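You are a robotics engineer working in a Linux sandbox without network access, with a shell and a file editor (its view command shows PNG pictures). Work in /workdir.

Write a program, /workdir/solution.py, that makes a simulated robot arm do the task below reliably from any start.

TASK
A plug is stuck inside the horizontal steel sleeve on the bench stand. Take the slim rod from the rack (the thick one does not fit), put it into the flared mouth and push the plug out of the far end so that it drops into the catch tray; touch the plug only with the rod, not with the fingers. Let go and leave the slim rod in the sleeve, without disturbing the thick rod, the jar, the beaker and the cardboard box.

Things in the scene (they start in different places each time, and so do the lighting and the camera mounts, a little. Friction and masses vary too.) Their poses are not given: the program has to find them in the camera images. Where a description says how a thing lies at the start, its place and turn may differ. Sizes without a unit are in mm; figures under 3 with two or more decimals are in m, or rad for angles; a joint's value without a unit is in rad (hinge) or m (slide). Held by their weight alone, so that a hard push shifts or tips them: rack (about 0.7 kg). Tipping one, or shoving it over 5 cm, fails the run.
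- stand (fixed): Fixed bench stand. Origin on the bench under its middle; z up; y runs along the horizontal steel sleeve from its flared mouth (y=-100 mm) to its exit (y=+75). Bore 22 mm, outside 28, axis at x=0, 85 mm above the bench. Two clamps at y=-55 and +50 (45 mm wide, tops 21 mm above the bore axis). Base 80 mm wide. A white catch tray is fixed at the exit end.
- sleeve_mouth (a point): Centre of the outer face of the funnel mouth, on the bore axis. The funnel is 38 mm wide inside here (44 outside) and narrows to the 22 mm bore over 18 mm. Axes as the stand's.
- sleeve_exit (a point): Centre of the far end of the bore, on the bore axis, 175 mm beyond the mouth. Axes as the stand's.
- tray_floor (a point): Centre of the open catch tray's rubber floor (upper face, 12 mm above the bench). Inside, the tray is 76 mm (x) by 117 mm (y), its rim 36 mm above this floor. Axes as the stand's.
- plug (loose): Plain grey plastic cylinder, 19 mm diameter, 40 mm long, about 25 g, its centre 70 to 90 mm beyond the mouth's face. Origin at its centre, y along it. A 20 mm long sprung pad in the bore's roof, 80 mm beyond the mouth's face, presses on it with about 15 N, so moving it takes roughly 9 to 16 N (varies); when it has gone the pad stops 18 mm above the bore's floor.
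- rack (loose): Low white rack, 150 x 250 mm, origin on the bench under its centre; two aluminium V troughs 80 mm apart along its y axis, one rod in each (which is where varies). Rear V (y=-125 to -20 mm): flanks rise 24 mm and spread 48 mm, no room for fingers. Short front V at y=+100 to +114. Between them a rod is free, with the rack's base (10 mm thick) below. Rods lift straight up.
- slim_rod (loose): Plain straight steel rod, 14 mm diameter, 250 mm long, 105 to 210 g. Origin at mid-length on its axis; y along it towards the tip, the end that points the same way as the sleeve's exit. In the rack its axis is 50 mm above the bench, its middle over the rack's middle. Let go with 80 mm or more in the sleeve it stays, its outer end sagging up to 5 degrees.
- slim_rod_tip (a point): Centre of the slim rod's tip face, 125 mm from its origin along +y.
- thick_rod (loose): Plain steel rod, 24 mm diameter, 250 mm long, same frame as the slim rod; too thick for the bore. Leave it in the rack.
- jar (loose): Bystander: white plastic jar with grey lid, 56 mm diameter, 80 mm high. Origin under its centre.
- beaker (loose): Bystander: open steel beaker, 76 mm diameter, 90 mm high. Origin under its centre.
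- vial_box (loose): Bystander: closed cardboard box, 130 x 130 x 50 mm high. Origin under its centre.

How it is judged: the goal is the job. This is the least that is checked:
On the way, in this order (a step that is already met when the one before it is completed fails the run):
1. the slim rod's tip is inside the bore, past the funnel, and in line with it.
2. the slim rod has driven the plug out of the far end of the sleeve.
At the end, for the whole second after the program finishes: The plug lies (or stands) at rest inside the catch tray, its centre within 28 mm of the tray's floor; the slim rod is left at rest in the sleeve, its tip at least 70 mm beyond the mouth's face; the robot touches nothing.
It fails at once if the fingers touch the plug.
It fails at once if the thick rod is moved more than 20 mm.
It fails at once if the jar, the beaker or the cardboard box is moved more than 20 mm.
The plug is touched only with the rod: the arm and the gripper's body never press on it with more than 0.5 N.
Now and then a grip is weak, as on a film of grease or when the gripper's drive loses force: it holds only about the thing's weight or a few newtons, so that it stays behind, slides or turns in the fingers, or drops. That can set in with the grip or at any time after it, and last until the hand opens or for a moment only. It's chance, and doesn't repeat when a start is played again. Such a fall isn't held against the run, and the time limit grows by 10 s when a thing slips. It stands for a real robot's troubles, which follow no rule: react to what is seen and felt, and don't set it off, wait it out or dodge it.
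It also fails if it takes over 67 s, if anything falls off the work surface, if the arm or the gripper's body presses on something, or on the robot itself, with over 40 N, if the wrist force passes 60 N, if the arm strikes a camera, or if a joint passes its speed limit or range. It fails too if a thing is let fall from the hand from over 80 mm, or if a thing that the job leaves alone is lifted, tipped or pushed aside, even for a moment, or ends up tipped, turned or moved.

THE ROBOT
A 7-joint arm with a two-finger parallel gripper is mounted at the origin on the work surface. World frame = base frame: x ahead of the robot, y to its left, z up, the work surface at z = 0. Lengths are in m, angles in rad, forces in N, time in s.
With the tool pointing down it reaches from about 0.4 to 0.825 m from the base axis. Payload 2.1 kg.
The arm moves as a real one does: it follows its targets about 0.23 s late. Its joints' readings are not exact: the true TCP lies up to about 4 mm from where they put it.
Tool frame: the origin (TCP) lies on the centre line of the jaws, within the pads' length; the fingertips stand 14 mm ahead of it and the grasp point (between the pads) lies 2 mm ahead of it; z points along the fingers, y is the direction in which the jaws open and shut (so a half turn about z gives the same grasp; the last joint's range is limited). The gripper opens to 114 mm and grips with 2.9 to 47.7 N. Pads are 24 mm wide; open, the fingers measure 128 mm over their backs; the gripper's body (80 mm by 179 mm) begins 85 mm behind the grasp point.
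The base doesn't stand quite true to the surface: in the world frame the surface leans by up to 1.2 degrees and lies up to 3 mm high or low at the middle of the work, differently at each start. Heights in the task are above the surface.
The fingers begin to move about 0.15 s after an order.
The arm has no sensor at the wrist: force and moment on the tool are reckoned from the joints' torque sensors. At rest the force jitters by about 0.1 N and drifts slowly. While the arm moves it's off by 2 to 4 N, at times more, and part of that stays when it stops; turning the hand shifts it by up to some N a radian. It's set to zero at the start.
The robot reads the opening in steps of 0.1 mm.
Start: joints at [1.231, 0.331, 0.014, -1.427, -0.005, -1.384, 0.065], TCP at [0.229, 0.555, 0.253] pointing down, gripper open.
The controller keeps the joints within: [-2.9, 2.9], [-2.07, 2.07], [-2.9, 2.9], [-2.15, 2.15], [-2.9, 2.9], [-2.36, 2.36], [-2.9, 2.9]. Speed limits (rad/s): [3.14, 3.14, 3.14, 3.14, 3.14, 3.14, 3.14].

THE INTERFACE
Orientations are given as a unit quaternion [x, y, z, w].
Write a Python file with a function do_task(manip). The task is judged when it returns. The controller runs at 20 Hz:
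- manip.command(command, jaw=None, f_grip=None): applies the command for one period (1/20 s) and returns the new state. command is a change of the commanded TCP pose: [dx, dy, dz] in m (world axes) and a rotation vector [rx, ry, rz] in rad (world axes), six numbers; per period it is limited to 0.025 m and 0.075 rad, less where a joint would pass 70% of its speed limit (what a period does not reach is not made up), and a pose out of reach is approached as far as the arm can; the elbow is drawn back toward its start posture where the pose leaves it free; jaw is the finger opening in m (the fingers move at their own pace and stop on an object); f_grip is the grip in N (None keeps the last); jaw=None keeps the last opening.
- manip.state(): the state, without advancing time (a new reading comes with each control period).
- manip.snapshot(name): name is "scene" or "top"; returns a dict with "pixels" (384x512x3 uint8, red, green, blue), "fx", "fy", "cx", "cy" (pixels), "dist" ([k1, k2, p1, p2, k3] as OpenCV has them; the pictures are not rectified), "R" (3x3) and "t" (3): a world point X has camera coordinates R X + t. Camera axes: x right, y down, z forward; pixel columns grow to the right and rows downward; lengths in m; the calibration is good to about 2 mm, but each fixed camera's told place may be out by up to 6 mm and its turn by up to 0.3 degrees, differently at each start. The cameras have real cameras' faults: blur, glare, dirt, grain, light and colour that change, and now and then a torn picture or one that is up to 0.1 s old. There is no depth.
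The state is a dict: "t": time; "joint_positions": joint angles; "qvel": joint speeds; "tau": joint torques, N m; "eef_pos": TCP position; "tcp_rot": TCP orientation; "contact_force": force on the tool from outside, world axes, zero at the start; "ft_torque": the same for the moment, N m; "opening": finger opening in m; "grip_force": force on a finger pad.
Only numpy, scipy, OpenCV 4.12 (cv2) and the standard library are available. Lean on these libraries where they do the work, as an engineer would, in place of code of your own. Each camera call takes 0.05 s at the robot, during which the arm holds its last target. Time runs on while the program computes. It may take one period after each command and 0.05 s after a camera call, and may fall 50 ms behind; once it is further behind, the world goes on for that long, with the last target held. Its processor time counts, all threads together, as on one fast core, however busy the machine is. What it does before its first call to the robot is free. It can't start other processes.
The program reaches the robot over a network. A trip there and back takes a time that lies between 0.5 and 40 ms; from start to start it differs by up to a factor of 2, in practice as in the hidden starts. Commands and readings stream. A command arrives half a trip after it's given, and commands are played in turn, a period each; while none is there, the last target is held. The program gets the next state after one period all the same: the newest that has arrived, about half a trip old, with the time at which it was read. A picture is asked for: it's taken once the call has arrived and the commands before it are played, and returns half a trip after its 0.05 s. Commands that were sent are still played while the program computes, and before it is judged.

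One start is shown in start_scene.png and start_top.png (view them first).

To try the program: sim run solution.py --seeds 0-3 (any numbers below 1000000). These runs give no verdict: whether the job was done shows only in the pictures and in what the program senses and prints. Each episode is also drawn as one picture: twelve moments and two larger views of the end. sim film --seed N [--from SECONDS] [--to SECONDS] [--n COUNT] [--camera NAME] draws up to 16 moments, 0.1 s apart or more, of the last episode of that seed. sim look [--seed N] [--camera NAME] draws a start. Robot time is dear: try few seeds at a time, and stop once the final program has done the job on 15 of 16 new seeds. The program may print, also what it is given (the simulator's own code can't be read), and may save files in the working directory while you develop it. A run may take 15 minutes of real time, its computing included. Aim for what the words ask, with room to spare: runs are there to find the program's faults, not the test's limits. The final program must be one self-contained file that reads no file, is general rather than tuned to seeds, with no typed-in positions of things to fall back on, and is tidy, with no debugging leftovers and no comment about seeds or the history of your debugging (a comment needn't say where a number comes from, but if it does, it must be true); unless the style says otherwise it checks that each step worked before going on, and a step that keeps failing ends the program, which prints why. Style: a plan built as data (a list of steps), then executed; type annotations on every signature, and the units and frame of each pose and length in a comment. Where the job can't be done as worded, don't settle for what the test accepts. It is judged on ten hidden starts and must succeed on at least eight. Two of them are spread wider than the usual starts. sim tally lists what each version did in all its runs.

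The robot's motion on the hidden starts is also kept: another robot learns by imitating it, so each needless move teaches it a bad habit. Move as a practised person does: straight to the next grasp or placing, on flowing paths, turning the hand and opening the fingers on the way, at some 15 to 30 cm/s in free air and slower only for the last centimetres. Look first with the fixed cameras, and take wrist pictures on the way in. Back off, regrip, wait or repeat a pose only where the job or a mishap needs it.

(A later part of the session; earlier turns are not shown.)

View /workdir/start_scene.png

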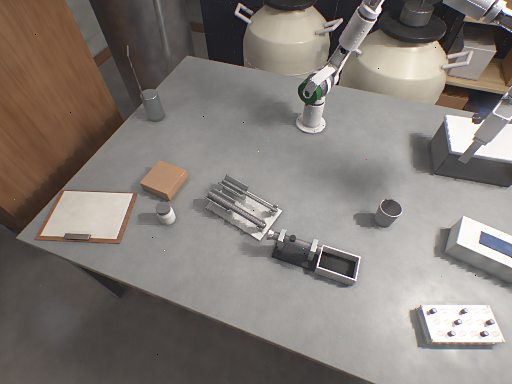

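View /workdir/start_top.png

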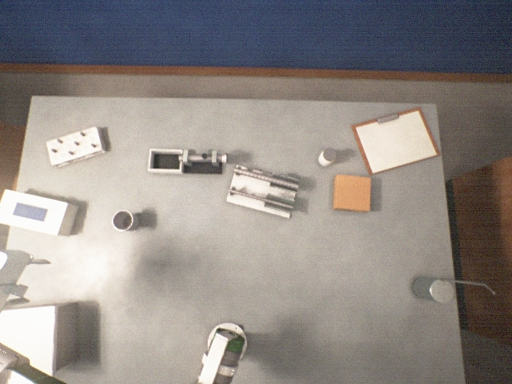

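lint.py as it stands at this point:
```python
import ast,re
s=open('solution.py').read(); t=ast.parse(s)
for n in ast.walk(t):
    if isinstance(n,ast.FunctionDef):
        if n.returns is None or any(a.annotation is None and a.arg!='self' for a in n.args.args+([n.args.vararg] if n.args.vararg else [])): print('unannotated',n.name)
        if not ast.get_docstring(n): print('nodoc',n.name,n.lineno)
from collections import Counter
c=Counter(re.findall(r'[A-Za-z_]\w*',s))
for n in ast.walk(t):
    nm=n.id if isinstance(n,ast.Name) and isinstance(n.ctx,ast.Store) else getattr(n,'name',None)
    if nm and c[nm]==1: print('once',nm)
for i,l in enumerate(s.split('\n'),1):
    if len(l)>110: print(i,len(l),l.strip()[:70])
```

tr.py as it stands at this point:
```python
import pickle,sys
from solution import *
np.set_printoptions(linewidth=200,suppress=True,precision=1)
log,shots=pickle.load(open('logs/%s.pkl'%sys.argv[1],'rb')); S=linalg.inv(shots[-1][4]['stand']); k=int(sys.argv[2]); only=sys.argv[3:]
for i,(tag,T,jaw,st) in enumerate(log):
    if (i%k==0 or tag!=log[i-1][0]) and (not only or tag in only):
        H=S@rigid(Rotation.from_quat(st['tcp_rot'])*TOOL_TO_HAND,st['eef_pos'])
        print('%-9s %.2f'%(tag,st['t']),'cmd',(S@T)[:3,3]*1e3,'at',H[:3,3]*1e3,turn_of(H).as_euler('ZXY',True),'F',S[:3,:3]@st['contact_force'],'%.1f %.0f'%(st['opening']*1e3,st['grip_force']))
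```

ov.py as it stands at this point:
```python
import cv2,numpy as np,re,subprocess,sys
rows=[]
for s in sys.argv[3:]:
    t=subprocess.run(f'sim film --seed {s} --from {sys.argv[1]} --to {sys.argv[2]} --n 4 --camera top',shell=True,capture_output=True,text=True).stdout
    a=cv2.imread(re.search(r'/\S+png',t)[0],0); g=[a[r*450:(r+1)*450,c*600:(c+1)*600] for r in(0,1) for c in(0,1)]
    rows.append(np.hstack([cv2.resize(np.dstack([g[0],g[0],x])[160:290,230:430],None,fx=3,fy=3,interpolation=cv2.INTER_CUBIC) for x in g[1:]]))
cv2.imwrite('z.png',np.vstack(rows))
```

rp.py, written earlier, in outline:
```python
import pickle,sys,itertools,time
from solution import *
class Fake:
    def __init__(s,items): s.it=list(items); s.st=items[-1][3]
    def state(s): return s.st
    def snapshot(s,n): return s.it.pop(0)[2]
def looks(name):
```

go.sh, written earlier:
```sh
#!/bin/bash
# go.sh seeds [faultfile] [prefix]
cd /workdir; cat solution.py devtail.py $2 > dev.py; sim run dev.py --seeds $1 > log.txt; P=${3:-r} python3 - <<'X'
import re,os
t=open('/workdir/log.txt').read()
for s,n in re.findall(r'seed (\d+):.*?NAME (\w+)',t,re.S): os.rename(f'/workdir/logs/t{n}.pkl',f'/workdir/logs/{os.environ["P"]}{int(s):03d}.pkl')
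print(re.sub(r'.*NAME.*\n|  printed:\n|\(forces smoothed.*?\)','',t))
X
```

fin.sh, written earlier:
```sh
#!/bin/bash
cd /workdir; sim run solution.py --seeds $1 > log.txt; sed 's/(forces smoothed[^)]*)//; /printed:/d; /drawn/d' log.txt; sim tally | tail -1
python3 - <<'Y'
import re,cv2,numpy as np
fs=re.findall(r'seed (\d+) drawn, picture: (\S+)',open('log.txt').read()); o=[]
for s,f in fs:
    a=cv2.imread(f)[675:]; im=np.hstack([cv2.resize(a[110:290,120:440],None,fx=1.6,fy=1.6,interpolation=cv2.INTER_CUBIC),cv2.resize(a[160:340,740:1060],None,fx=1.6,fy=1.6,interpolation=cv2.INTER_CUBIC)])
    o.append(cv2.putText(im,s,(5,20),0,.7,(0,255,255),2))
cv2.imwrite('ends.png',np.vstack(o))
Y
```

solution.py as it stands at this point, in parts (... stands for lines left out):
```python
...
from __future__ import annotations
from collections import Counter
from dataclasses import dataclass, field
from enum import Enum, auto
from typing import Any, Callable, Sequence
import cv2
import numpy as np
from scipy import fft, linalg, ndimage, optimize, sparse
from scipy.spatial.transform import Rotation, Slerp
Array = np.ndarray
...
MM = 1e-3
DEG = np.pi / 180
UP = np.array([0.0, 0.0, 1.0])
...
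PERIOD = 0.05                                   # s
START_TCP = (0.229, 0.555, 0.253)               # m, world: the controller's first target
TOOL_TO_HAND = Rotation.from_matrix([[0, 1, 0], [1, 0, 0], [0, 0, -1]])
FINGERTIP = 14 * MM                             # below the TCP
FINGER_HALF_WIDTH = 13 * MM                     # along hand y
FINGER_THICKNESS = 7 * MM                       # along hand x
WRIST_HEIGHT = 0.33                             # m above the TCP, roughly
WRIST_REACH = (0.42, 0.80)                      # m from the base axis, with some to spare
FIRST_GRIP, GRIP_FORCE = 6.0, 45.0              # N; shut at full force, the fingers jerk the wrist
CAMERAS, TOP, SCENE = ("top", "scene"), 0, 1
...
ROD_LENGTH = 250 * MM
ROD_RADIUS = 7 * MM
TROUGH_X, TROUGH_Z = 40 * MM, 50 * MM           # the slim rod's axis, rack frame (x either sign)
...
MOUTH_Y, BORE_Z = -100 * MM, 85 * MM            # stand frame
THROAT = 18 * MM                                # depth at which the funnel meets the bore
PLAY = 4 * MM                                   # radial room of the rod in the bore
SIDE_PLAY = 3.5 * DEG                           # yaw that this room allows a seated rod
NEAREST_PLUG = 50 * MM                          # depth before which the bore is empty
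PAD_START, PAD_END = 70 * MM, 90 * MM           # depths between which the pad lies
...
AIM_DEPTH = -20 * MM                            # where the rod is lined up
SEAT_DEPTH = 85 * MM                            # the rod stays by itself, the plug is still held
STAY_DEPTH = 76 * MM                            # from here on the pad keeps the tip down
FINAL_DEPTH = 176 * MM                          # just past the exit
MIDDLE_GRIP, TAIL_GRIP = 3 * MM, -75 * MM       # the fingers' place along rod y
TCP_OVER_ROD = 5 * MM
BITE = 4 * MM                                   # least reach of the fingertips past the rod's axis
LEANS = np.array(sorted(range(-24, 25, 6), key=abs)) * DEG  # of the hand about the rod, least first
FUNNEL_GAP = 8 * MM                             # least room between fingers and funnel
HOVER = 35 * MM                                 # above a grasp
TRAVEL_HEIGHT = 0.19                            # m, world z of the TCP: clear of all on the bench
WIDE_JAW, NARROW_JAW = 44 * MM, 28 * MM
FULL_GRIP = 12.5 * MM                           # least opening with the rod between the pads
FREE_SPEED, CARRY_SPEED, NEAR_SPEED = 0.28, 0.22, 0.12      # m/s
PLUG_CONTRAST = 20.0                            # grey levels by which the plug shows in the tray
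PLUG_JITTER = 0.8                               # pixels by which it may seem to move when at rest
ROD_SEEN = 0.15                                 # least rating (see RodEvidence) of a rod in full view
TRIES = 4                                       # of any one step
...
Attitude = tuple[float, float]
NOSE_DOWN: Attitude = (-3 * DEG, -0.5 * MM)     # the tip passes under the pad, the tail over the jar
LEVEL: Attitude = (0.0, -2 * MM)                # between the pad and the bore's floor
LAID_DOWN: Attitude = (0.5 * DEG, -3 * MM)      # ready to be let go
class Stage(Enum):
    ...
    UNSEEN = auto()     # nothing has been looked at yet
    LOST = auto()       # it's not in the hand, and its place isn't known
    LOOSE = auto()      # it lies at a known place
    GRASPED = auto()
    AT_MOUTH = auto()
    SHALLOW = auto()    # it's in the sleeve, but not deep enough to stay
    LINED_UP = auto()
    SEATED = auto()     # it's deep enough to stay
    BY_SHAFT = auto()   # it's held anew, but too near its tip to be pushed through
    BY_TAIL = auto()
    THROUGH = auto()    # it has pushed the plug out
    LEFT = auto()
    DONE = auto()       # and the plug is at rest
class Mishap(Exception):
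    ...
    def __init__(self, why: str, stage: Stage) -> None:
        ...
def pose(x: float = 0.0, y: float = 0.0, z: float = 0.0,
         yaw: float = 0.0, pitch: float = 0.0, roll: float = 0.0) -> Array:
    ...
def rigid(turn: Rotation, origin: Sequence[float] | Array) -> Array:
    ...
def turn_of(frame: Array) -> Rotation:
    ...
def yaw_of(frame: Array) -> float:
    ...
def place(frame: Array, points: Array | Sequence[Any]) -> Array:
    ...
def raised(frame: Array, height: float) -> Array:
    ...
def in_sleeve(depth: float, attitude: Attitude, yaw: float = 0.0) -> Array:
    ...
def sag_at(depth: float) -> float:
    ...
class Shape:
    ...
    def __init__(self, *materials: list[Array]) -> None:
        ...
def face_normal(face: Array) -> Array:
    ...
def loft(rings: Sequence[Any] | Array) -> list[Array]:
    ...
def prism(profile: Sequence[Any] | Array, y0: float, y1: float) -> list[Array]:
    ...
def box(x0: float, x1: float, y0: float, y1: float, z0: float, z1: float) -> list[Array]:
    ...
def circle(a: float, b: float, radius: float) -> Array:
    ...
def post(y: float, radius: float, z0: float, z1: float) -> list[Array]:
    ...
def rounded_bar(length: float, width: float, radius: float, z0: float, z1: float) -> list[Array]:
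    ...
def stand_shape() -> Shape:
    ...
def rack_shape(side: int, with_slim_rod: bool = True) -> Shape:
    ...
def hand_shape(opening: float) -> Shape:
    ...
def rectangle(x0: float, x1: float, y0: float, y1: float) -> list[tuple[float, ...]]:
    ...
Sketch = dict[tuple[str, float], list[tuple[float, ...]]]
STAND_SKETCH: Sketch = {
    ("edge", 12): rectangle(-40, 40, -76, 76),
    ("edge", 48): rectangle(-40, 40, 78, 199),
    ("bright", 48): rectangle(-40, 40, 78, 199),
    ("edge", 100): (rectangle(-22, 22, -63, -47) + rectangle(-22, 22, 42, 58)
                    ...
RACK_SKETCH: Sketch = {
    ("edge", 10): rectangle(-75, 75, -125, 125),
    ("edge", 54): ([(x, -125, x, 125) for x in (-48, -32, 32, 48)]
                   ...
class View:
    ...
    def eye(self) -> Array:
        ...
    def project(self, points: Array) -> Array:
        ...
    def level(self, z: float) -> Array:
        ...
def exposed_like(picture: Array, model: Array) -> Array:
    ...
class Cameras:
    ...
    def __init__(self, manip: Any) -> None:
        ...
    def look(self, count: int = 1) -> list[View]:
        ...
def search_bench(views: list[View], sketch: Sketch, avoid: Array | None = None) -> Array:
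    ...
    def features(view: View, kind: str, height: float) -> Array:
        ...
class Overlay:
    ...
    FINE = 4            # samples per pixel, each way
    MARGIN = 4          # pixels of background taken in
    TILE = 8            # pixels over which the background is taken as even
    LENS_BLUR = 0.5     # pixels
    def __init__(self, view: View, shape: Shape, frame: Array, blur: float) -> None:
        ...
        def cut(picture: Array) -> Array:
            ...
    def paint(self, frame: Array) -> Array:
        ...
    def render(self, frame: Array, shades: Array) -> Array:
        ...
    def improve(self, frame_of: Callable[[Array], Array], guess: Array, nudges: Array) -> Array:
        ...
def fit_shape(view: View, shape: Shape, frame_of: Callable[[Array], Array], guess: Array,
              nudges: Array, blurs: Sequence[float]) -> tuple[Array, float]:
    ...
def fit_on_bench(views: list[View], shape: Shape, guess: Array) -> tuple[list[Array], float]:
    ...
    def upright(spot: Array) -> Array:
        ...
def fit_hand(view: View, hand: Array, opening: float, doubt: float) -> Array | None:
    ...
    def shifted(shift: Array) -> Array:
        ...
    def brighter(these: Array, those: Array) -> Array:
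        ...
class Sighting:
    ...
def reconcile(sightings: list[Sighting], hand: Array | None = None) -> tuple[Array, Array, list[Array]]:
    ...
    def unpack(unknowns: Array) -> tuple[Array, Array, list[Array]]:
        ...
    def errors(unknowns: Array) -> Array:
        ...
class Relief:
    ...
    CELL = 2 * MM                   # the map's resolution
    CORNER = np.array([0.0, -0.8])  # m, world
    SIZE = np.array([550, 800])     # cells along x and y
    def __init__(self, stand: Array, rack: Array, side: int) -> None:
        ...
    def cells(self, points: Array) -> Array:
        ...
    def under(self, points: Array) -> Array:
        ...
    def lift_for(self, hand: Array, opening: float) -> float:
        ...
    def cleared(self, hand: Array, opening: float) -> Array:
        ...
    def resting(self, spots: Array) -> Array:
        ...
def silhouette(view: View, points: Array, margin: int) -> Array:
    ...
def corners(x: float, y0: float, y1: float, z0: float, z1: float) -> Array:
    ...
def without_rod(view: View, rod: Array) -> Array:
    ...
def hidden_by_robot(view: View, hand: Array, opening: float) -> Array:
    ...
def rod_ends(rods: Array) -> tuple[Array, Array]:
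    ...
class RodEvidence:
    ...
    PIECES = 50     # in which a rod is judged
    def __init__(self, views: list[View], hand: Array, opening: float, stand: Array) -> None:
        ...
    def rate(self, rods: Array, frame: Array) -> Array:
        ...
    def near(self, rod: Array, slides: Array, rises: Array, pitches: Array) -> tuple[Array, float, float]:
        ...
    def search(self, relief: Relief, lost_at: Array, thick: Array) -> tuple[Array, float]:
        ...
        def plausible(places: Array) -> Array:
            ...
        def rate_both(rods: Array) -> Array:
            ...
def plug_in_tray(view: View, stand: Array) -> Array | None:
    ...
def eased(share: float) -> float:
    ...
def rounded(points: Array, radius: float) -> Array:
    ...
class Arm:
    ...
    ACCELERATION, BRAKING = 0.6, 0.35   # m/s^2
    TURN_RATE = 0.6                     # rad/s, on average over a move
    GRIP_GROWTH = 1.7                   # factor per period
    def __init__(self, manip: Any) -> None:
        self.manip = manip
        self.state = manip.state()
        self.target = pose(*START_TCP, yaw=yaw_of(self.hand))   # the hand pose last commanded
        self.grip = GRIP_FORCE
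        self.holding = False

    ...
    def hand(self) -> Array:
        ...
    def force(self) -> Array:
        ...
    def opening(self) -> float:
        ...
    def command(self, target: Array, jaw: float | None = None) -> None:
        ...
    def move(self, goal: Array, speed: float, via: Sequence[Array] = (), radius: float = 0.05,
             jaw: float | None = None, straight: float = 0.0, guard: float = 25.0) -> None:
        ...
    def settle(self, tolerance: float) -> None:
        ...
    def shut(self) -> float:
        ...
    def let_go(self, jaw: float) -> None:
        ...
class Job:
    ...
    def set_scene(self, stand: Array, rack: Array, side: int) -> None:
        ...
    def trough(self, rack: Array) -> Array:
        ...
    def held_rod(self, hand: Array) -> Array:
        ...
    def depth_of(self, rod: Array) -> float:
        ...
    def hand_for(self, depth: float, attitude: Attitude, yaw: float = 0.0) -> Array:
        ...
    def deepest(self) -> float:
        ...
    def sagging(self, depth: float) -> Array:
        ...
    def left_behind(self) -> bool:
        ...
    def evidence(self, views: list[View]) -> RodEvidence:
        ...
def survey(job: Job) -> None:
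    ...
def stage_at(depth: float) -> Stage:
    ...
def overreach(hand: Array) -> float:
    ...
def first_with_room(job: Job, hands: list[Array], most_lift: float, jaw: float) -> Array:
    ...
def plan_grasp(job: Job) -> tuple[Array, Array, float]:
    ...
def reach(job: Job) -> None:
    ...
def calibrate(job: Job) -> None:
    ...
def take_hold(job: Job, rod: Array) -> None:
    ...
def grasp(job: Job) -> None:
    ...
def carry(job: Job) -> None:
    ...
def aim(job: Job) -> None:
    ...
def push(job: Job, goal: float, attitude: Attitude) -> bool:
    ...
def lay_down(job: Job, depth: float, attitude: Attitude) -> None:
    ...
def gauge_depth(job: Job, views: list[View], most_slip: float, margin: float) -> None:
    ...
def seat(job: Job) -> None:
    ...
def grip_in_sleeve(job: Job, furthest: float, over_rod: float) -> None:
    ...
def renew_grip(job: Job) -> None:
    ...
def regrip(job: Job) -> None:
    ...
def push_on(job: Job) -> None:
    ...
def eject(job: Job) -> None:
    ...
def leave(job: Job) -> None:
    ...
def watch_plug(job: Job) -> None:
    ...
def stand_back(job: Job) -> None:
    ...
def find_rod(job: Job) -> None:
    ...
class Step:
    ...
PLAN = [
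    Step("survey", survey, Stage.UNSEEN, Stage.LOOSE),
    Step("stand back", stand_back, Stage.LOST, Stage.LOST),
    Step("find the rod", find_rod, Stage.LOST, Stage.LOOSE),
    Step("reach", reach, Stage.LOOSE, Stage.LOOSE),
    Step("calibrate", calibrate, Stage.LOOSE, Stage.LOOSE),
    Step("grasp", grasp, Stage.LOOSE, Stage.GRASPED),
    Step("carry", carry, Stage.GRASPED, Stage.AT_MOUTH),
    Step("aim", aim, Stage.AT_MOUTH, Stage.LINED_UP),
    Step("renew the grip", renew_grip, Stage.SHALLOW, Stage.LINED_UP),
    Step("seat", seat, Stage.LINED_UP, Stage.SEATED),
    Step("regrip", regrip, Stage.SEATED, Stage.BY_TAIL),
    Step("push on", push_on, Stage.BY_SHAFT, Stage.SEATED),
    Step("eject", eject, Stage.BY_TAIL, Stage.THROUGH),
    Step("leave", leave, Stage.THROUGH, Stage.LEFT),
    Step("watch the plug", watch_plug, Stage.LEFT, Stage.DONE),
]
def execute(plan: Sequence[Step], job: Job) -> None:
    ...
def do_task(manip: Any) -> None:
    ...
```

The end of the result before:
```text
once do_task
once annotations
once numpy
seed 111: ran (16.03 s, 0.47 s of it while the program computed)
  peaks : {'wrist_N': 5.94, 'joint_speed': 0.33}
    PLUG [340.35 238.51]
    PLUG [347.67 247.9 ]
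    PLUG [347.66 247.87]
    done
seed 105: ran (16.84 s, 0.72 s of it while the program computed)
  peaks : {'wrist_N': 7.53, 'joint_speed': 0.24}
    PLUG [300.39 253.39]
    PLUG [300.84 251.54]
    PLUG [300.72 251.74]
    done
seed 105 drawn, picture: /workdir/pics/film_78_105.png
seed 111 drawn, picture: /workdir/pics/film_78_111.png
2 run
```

```bash
cd /workdir && sed -i 's/^        self.grip = GRIP_FORCE$/        self.grip = GRIP_FORCE                                  # N, for the next command/' solution.py && python3 lint.py | grep -v nodoc; md5sum solution.py; ./fin.sh 112-115
```

View /workdir/ends.png

```text
once do_task
once annotations
once numpy
987c4717b52a2fcc20e64309494f6871  solution.py
seed 112: ran (16.43 s, 0.96 s of it while the program computed)
  peaks : {'wrist_N': 9.34, 'joint_speed': 0.3}
    done
seed 113: ran (16.99 s, 0.92 s of it while the program computed)
  peaks : {'wrist_N': 6.11, 'joint_speed': 0.23}
    done
seed 114: ran (17.17 s, 1.05 s of it while the program computed)
  peaks : {'wrist_N': 20.01, 'joint_speed': 0.29}
    done
seed 115: ran (16.67 s, 0.85 s of it while the program computed)
  peaks : {'wrist_N': 6.7, 'joint_speed': 0.32}
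    done
4 run
version 30, solution.py as it stands: 4 runs, on seeds 112-115; peak wrist force 20 N, highest fall 33 mm, largest shift of a thing to be left alone 5 mm
```

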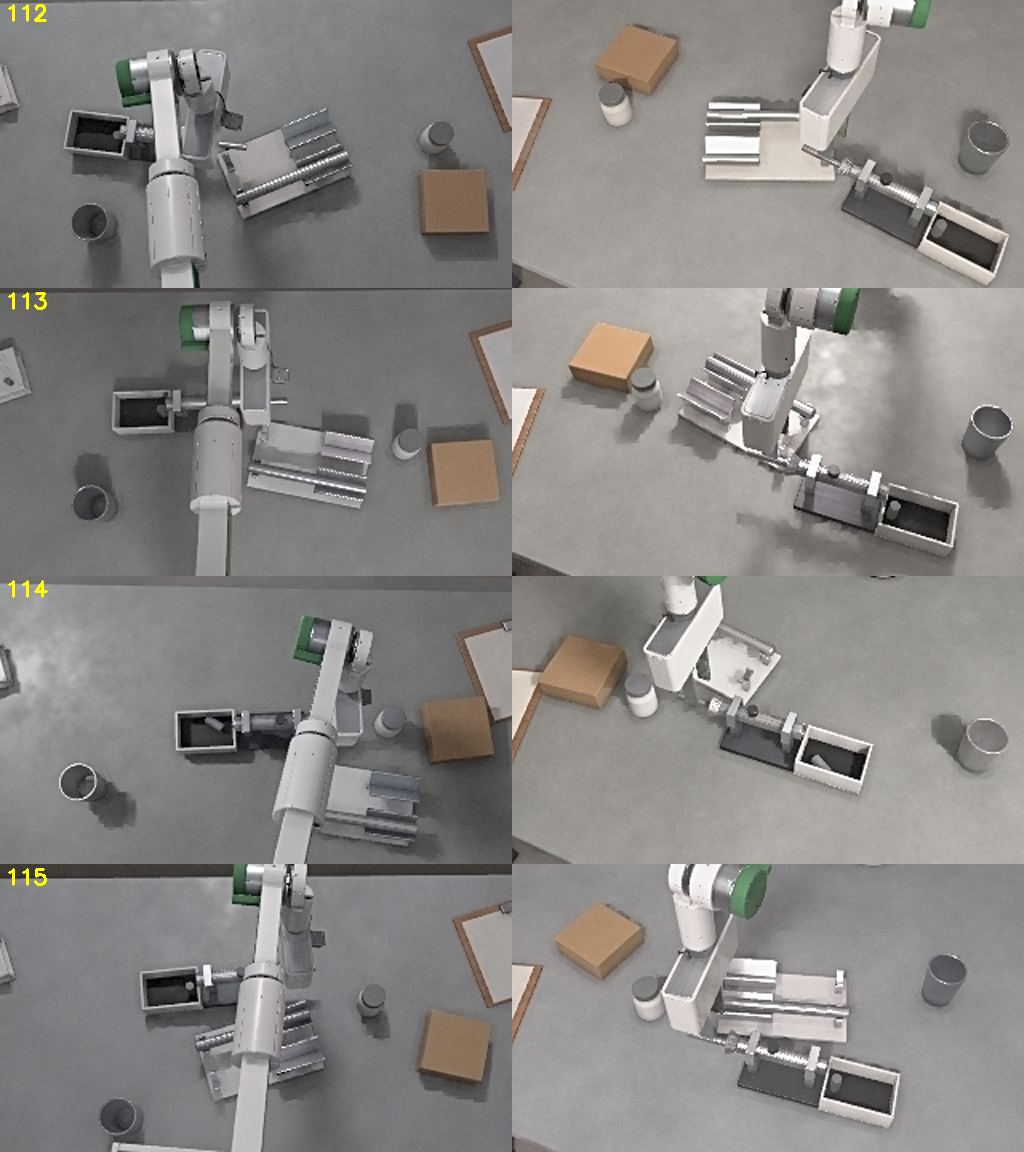

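```bash
cd /workdir && export OMP_NUM_THREADS=1 OPENBLAS_NUM_THREADS=1; ./go.sh 114; sim tally | tail -1; python3 tr.py r114 3 carry seat regrip eject | cut -c1-140; sim film --seed 114 --from 8.5 --to 13 --n 4 --camera scene
```

```text
seed 114: ran (17.2 s, 0.68 s of it while the program computed)
  peaks : {'wrist_N': 19.13, 'joint_speed': 0.29}
    done
seed 114 drawn, picture: /workdir/pics/film_83_114.png
1 run

version 31, dev.py: 1 runs, on seeds 114; peak wrist force 19 N, highest fall 35 mm, largest shift of a thing to be left alone 6 mm
carry     6.44 cmd [-125.9 -181.9   55. ] at [-127.4 -181.7   53. ] [-11.5   0.    0.3] F [-0.6  1.2 -1.1] 13.8 10
carry     6.49 cmd [-125.9 -181.9   55.8] at [-127.2 -181.7   53.3] [-11.5   0.    0.2] F [-0.8  1.1 -1.2] 13.6 17
carry     6.64 cmd [-125.9 -181.9   66.9] at [-126.9 -181.5   55.7] [-11.9   0.1   0.1] F [-1.3  0.5 -2.6] 13.1 45
carry     6.79 cmd [-125.9 -181.9   91.5] at [-129.9 -180.2   65.3] [-11.9   0.2   0.5] F [-1.5  1.8 -2.5] 13.1 45
carry     6.94 cmd [-118.2 -185.5  122.6] at [-127.  -181.7   88.4] [-11.8   0.1   0.2] F [-0.6  1.  -2.8] 13.1 45
carry     7.09 cmd [ -93.3 -197.3  138.8] at [-118.3 -185.9  114.9] [-11.4  -0.    0.3] F [-1.6  0.9 -1.1] 13.1 45
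carry     7.24 cmd [ -63.6 -211.4  139.9] at [ -96.6 -196.3  134.2] [-10.4  -0.4  -0.1] F [-2.2  1.8 -1.1] 13.1 45
carry     7.39 cmd [ -34.1 -225.4  139.2] at [ -69.8 -208.8  140.3] [-8.7 -0.9 -0.1] F [-0.7  2.2 -2.4] 13.1 45
carry     7.54 cmd [ -11.4 -236.1  129.4] at [ -41.1 -222.4  140.1] [-6.6 -1.5 -0.3] F [-1.2  3.2 -1.5] 13.1 45
carry     7.69 cmd [  -1.9 -240.6  113.3] at [ -18.2 -233.3  131.7] [-4.4 -2.1 -0.4] F [-1.6  1.6 -1.7] 13.1 45
carry     7.84 cmd [  -0.1 -241.5  101.8] at [  -7.  -238.6  117. ] [-2.4 -2.5 -0.2] F [ 0.6  1.1 -2.9] 13.1 45
carry     7.99 cmd [   0.  -241.5   97.9] at [  -2.2 -240.7  105.6] [-1.1 -2.8 -0.1] F [-1.8  1.9 -3.4] 13.1 45
seat      8.29 cmd [   0.  -241.5   97.9] at [   0.3 -242.1   99.3] [-0.2 -3.  -0.1] F [-0.6  3.5 -3.2] 13.1 45
seat      8.44 cmd [   0.  -233.5   97.4] at [  -1.7 -240.5   97.4] [-0.2 -2.9  0.2] F [-1.1  2.5 -2.2] 13.1 45
seat      8.59 cmd [   0.  -223.    96.9] at [  -1.1 -237.8   96.6] [-0.3 -3.2  0. ] F [-1.9  1.2  2.3] 13.1 47
seat      8.74 cmd [   0.  -212.5   96.3] at [  -0.8 -228.6   96.5] [-0.2 -3.3  0. ] F [-0.9  1.8  2.5] 13.1 47
seat      8.89 cmd [   0.  -202.    95.8] at [  -0.  -215.2   95.3] [-0.1 -3.  -0.1] F [-0.1 -0.  -0.5] 13.1 45
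seat      9.04 cmd [   0.  -191.5   95.3] at [  -2.  -200.3   93.1] [ 0.  -2.6  0.4] F [-1.3  1.1 -3. ] 13.1 45
seat      9.19 cmd [   0.  -181.    94.7] at [  -0.2 -191.7   93.8] [-0.  -2.8  0.1] F [-1.4  2.5 -2. ] 13.1 45
seat      9.34 cmd [   0.  -170.6   94.2] at [  -0.5 -182.7   94. ] [-0.2 -2.9  0. ] F [ 0.4  2.9 -1.4] 13.1 45
seat      9.49 cmd [   0.  -160.1   93.6] at [  -1.  -172.1   93.7] [-0.2 -2.9  0.1] F [-1.5  2.4 -2.7] 13.1 45
seat      9.64 cmd [   0.  -149.9   93.1] at [  -0.9 -161.8   93.3] [-0.2 -2.9  0.1] F [-1.5  1.5 -2.4] 13.1 45
seat      9.79 cmd [   0.  -142.1   92.7] at [  -1.  -160.3   94.4] [-0.3 -3.7 -0.2] F [-0.2 -0.2 -2.2] 13.1 45
seat      9.94 cmd [   0.  -134.9   92.3] at [  -2.4 -154.5   94.1] [-0.7 -3.8 -0.1] F [-0.7 -3.9 -1.5] 13.1 45
seat      10.09 cmd [   0.  -129.5   92. ] at [  -2.2 -146.6   93.6] [-0.7 -3.7 -0.2] F [-0.3 -2.9 -0.3] 13.1 45
seat      10.24 cmd [   0.  -125.7   91.8] at [  -2.2 -140.8   93.2] [-0.7 -3.7 -0.1] F [-0.5 -4.4 -2.7] 13.1 45
seat      10.39 cmd [   0.  -138.7   91.9] at [  -1.5 -135.3   92.5] [-0.5 -3.4 -0.1] F [-2.2 -2.  -3.6] 13.1 45
seat      10.54 cmd [   0.  -139.    86.9] at [   1.4 -122.8   90. ] [ 0.7 -1.5  0. ] F [-1.7  3.1 -0.7] 13.1 45
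regrip    10.74 cmd [   0.  -139.    86.5] at [  -0.1 -138.3   88.2] [ 0.  -0.2 -0.2] F [-2.6  1.5  0.5] 13.1 45
regrip    10.79 cmd [   0.  -139.    86.5] at [   0.3 -138.6   88. ] [-0.2  0.  -0.2] F [-2.   1.8  0.8] 13.1 45
regrip    10.94 cmd [   0.  -139.    86.5] at [  -0.3 -138.9   86.7] [-0.2  0.4 -0.1] F [-0.5  2.8 -1.6] 21.5 0
regrip    11.09 cmd [   0.  -141.9   85.8] at [  -0.5 -139.1   85.9] [-0.1  0.5 -0. ] F [-0.5  2.  -0.9] 27.8 0
regrip    11.24 cmd [   0.  -157.    82.2] at [   0.5 -141.4   84.9] [ 0.1  0.7 -0. ] F [-0.3  2.9 -0.2] 28.0 0
regrip    11.39 cmd [   0.  -179.    78.9] at [   0.5 -155.2   82. ] [0.2 1.3 0. ] F [-0.7  3.6 -0.8] 28.0 0
regrip    11.54 cmd [   0.  -198.3   77.5] at [  -0.2 -176.2   79.1] [-0.1  2.1  0. ] F [-0.6  2.1 -0.5] 28.0 0
regrip    11.69 cmd [   0.  -209.9   76.6] at [  -1.8 -197.4   77.4] [-0.4  2.9  0.1] F [-1.5  0.4  0.7] 28.0 0
regrip    11.84 cmd [   0.  -213.8   76.4] at [  -1.2 -208.1   76.4] [-0.3  3.7  0. ] F [-0.9  0.8  0.3] 28.0 0
regrip    11.99 cmd [   0.  -213.8   76.4] at [  -0.8 -212.5   76. ] [-0.2  4.   0. ] F [-0.5  1.7 -0. ] 28.0 0
regrip    12.14 cmd [   0.  -213.8   76.4] at [  -0.5 -213.    76. ] [-0.1  4.2  0. ] F [-1.5  2.7 -0.6] 13.4 1
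eject     12.29 cmd [   0.  -213.8   76.4] at [  -0.4 -213.    76. ] [-0.   4.3  0. ] F [-0.5  3.1 -0.1] 12.8 10
eject     12.44 cmd [   0.  -205.8   79.1] at [  -0.8 -213.    76. ] [-0.1  4.2  0.2] F [-1.2  2.2 -0.4] 12.3 45
eject     12.59 cmd [   0.  -195.4   86.2] at [  -1.4 -206.8   77.2] [-0.3  3.2  0.3] F [-2.   2.6 -1.7] 12.3 45
eject     12.74 cmd [   0. -185.   88.] at [  -0.3 -195.9   83.1] [-0.   1.4  0.2] F [-2.7  1.3 -0.4] 12.3 45
eject     12.89 cmd [   0.  -174.5   88. ] at [   0.2 -185.    86.4] [0.  0.5 0.1] F [-1.5  1.9 -0.1] 12.3 45
eject     13.04 cmd [   0. -164.   88.] at [  -1.  -177.2   86.7] [-0.1  0.   0.1] F [-1.2 -0.1 -3.4] 12.3 45
eject     13.19 cmd [   0.  -153.5   88. ] at [  -2.5 -174.3   86.6] [-0.5 -0.6 -0. ] F [-1.  -2.8 -7.8] 12.3 45
eject     13.34 cmd [   0.  -143.    87.6] at [  -2.8 -166.4   85.5] [-0.6 -0.8 -0.1] F [  1.6  -6.7 -10.8] 12.3 45
eject     13.49 cmd [   0.  -132.5   86.7] at [  -3.  -158.4   84.2] [-0.7 -0.9 -0.1] F [  1.8  -9.1 -14.1] 12.3 45
eject     13.64 cmd [   0.  -122.3   85.5] at [  -3.1 -149.    83. ] [-0.7 -0.9 -0.1] F [  4.1  -8.4 -15.2] 12.3 45
eject     13.79 cmd [   0.1 -114.8   84.2] at [  -3.  -138.4   81.7] [-0.7 -0.8 -0.1] F [  3.3  -7.2 -15.5] 12.3 45
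eject     13.94 cmd [   0.2 -110.3   82.9] at [  -3.8 -128.8   80.4] [-0.6 -0.7  0.1] F [  2.9  -4.8 -14.9] 12.3 45
eject     14.09 cmd [   0.2 -125.    82. ] at [  -3.7 -123.1   79.7] [-0.5 -0.5  0.2] F [  0.5  -3.3 -11.5] 12.3 45
picture: /workdir/pics/part_12_114.png
```

View /workdir/pics/part_12_114.png

```bash
cd /workdir && export OMP_NUM_THREADS=1 OPENBLAS_NUM_THREADS=1; python3 ov.py 2 15.5 114; cat > t15.py <<'X'
from rp import *
log,shots=pickle.load(open('logs/r114.pkl','rb')); j=shots[-1][4]; c=Cameras(Fake([s for s in shots if s[0]=='survey'])); c.corrections=shots[-1][5]; V=c.look(3); o=[]
for v in V:
    u,t=v.project(place(j['stand'],(0,-.25,.04))).astype(int); w=50;k=6
    im=cv2.resize(np.dstack([v.grey[t-w:t+w,u-w:u+w]]*3).clip(0,255).astype(np.uint8),None,fx=k,fy=k,interpolation=cv2.INTER_CUBIC)
    for p in ((v.project(place(j['stand'],[(0,y,.08) for y in(-.15,-.2,-.25,-.3,-.35)]))-[u-w,t-w]+.5)*k-.5).round().astype(int): cv2.circle(im,p,2,(0,0,255),-1)
    o.append(im)
cv2.imwrite('v.png',np.hstack(o)); print(j['stand'][:3,3],yaw_of(j['stand'])/DEG)
X
python3 t15.py
```

View /workdir/v.png

View /workdir/z.png

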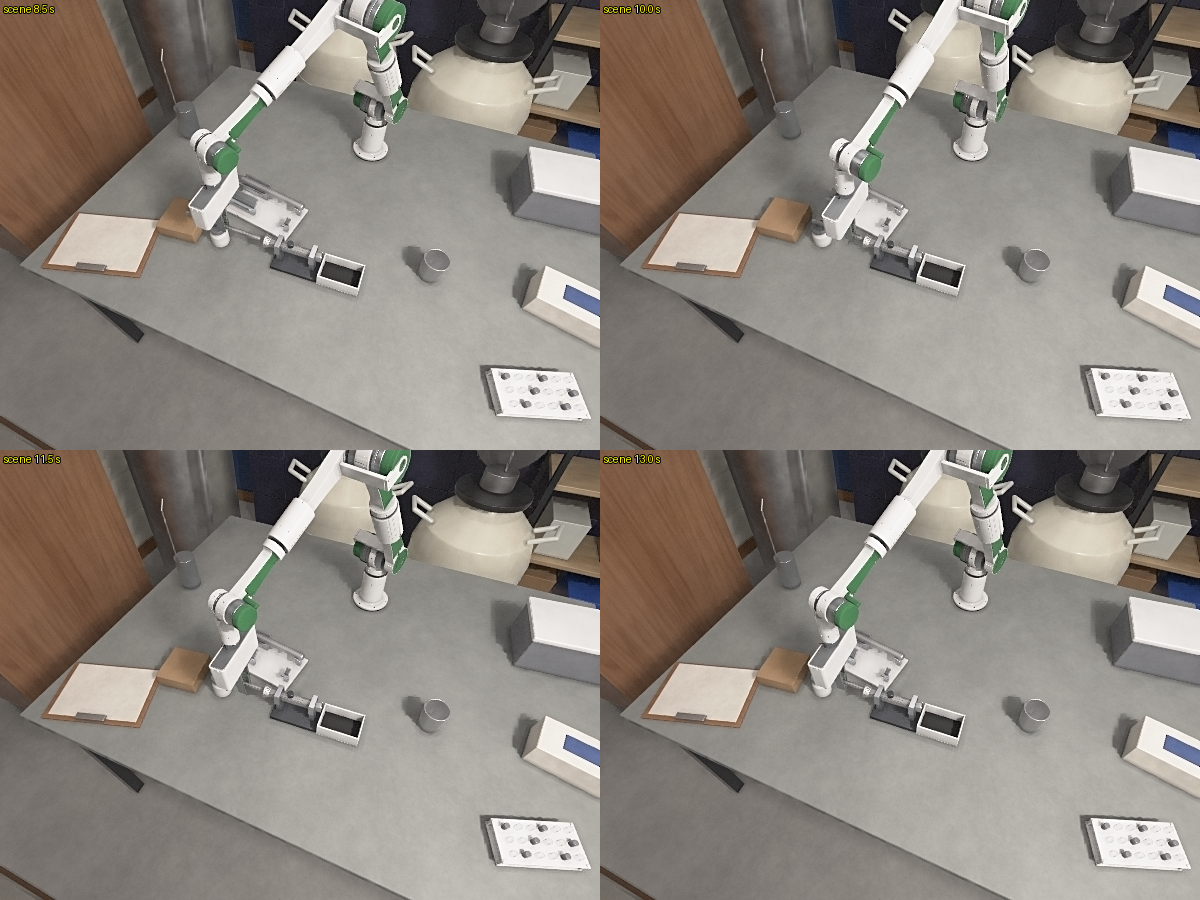

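```text
[ 0.6 -0.1 -0. ] 3.1271960562168326
```

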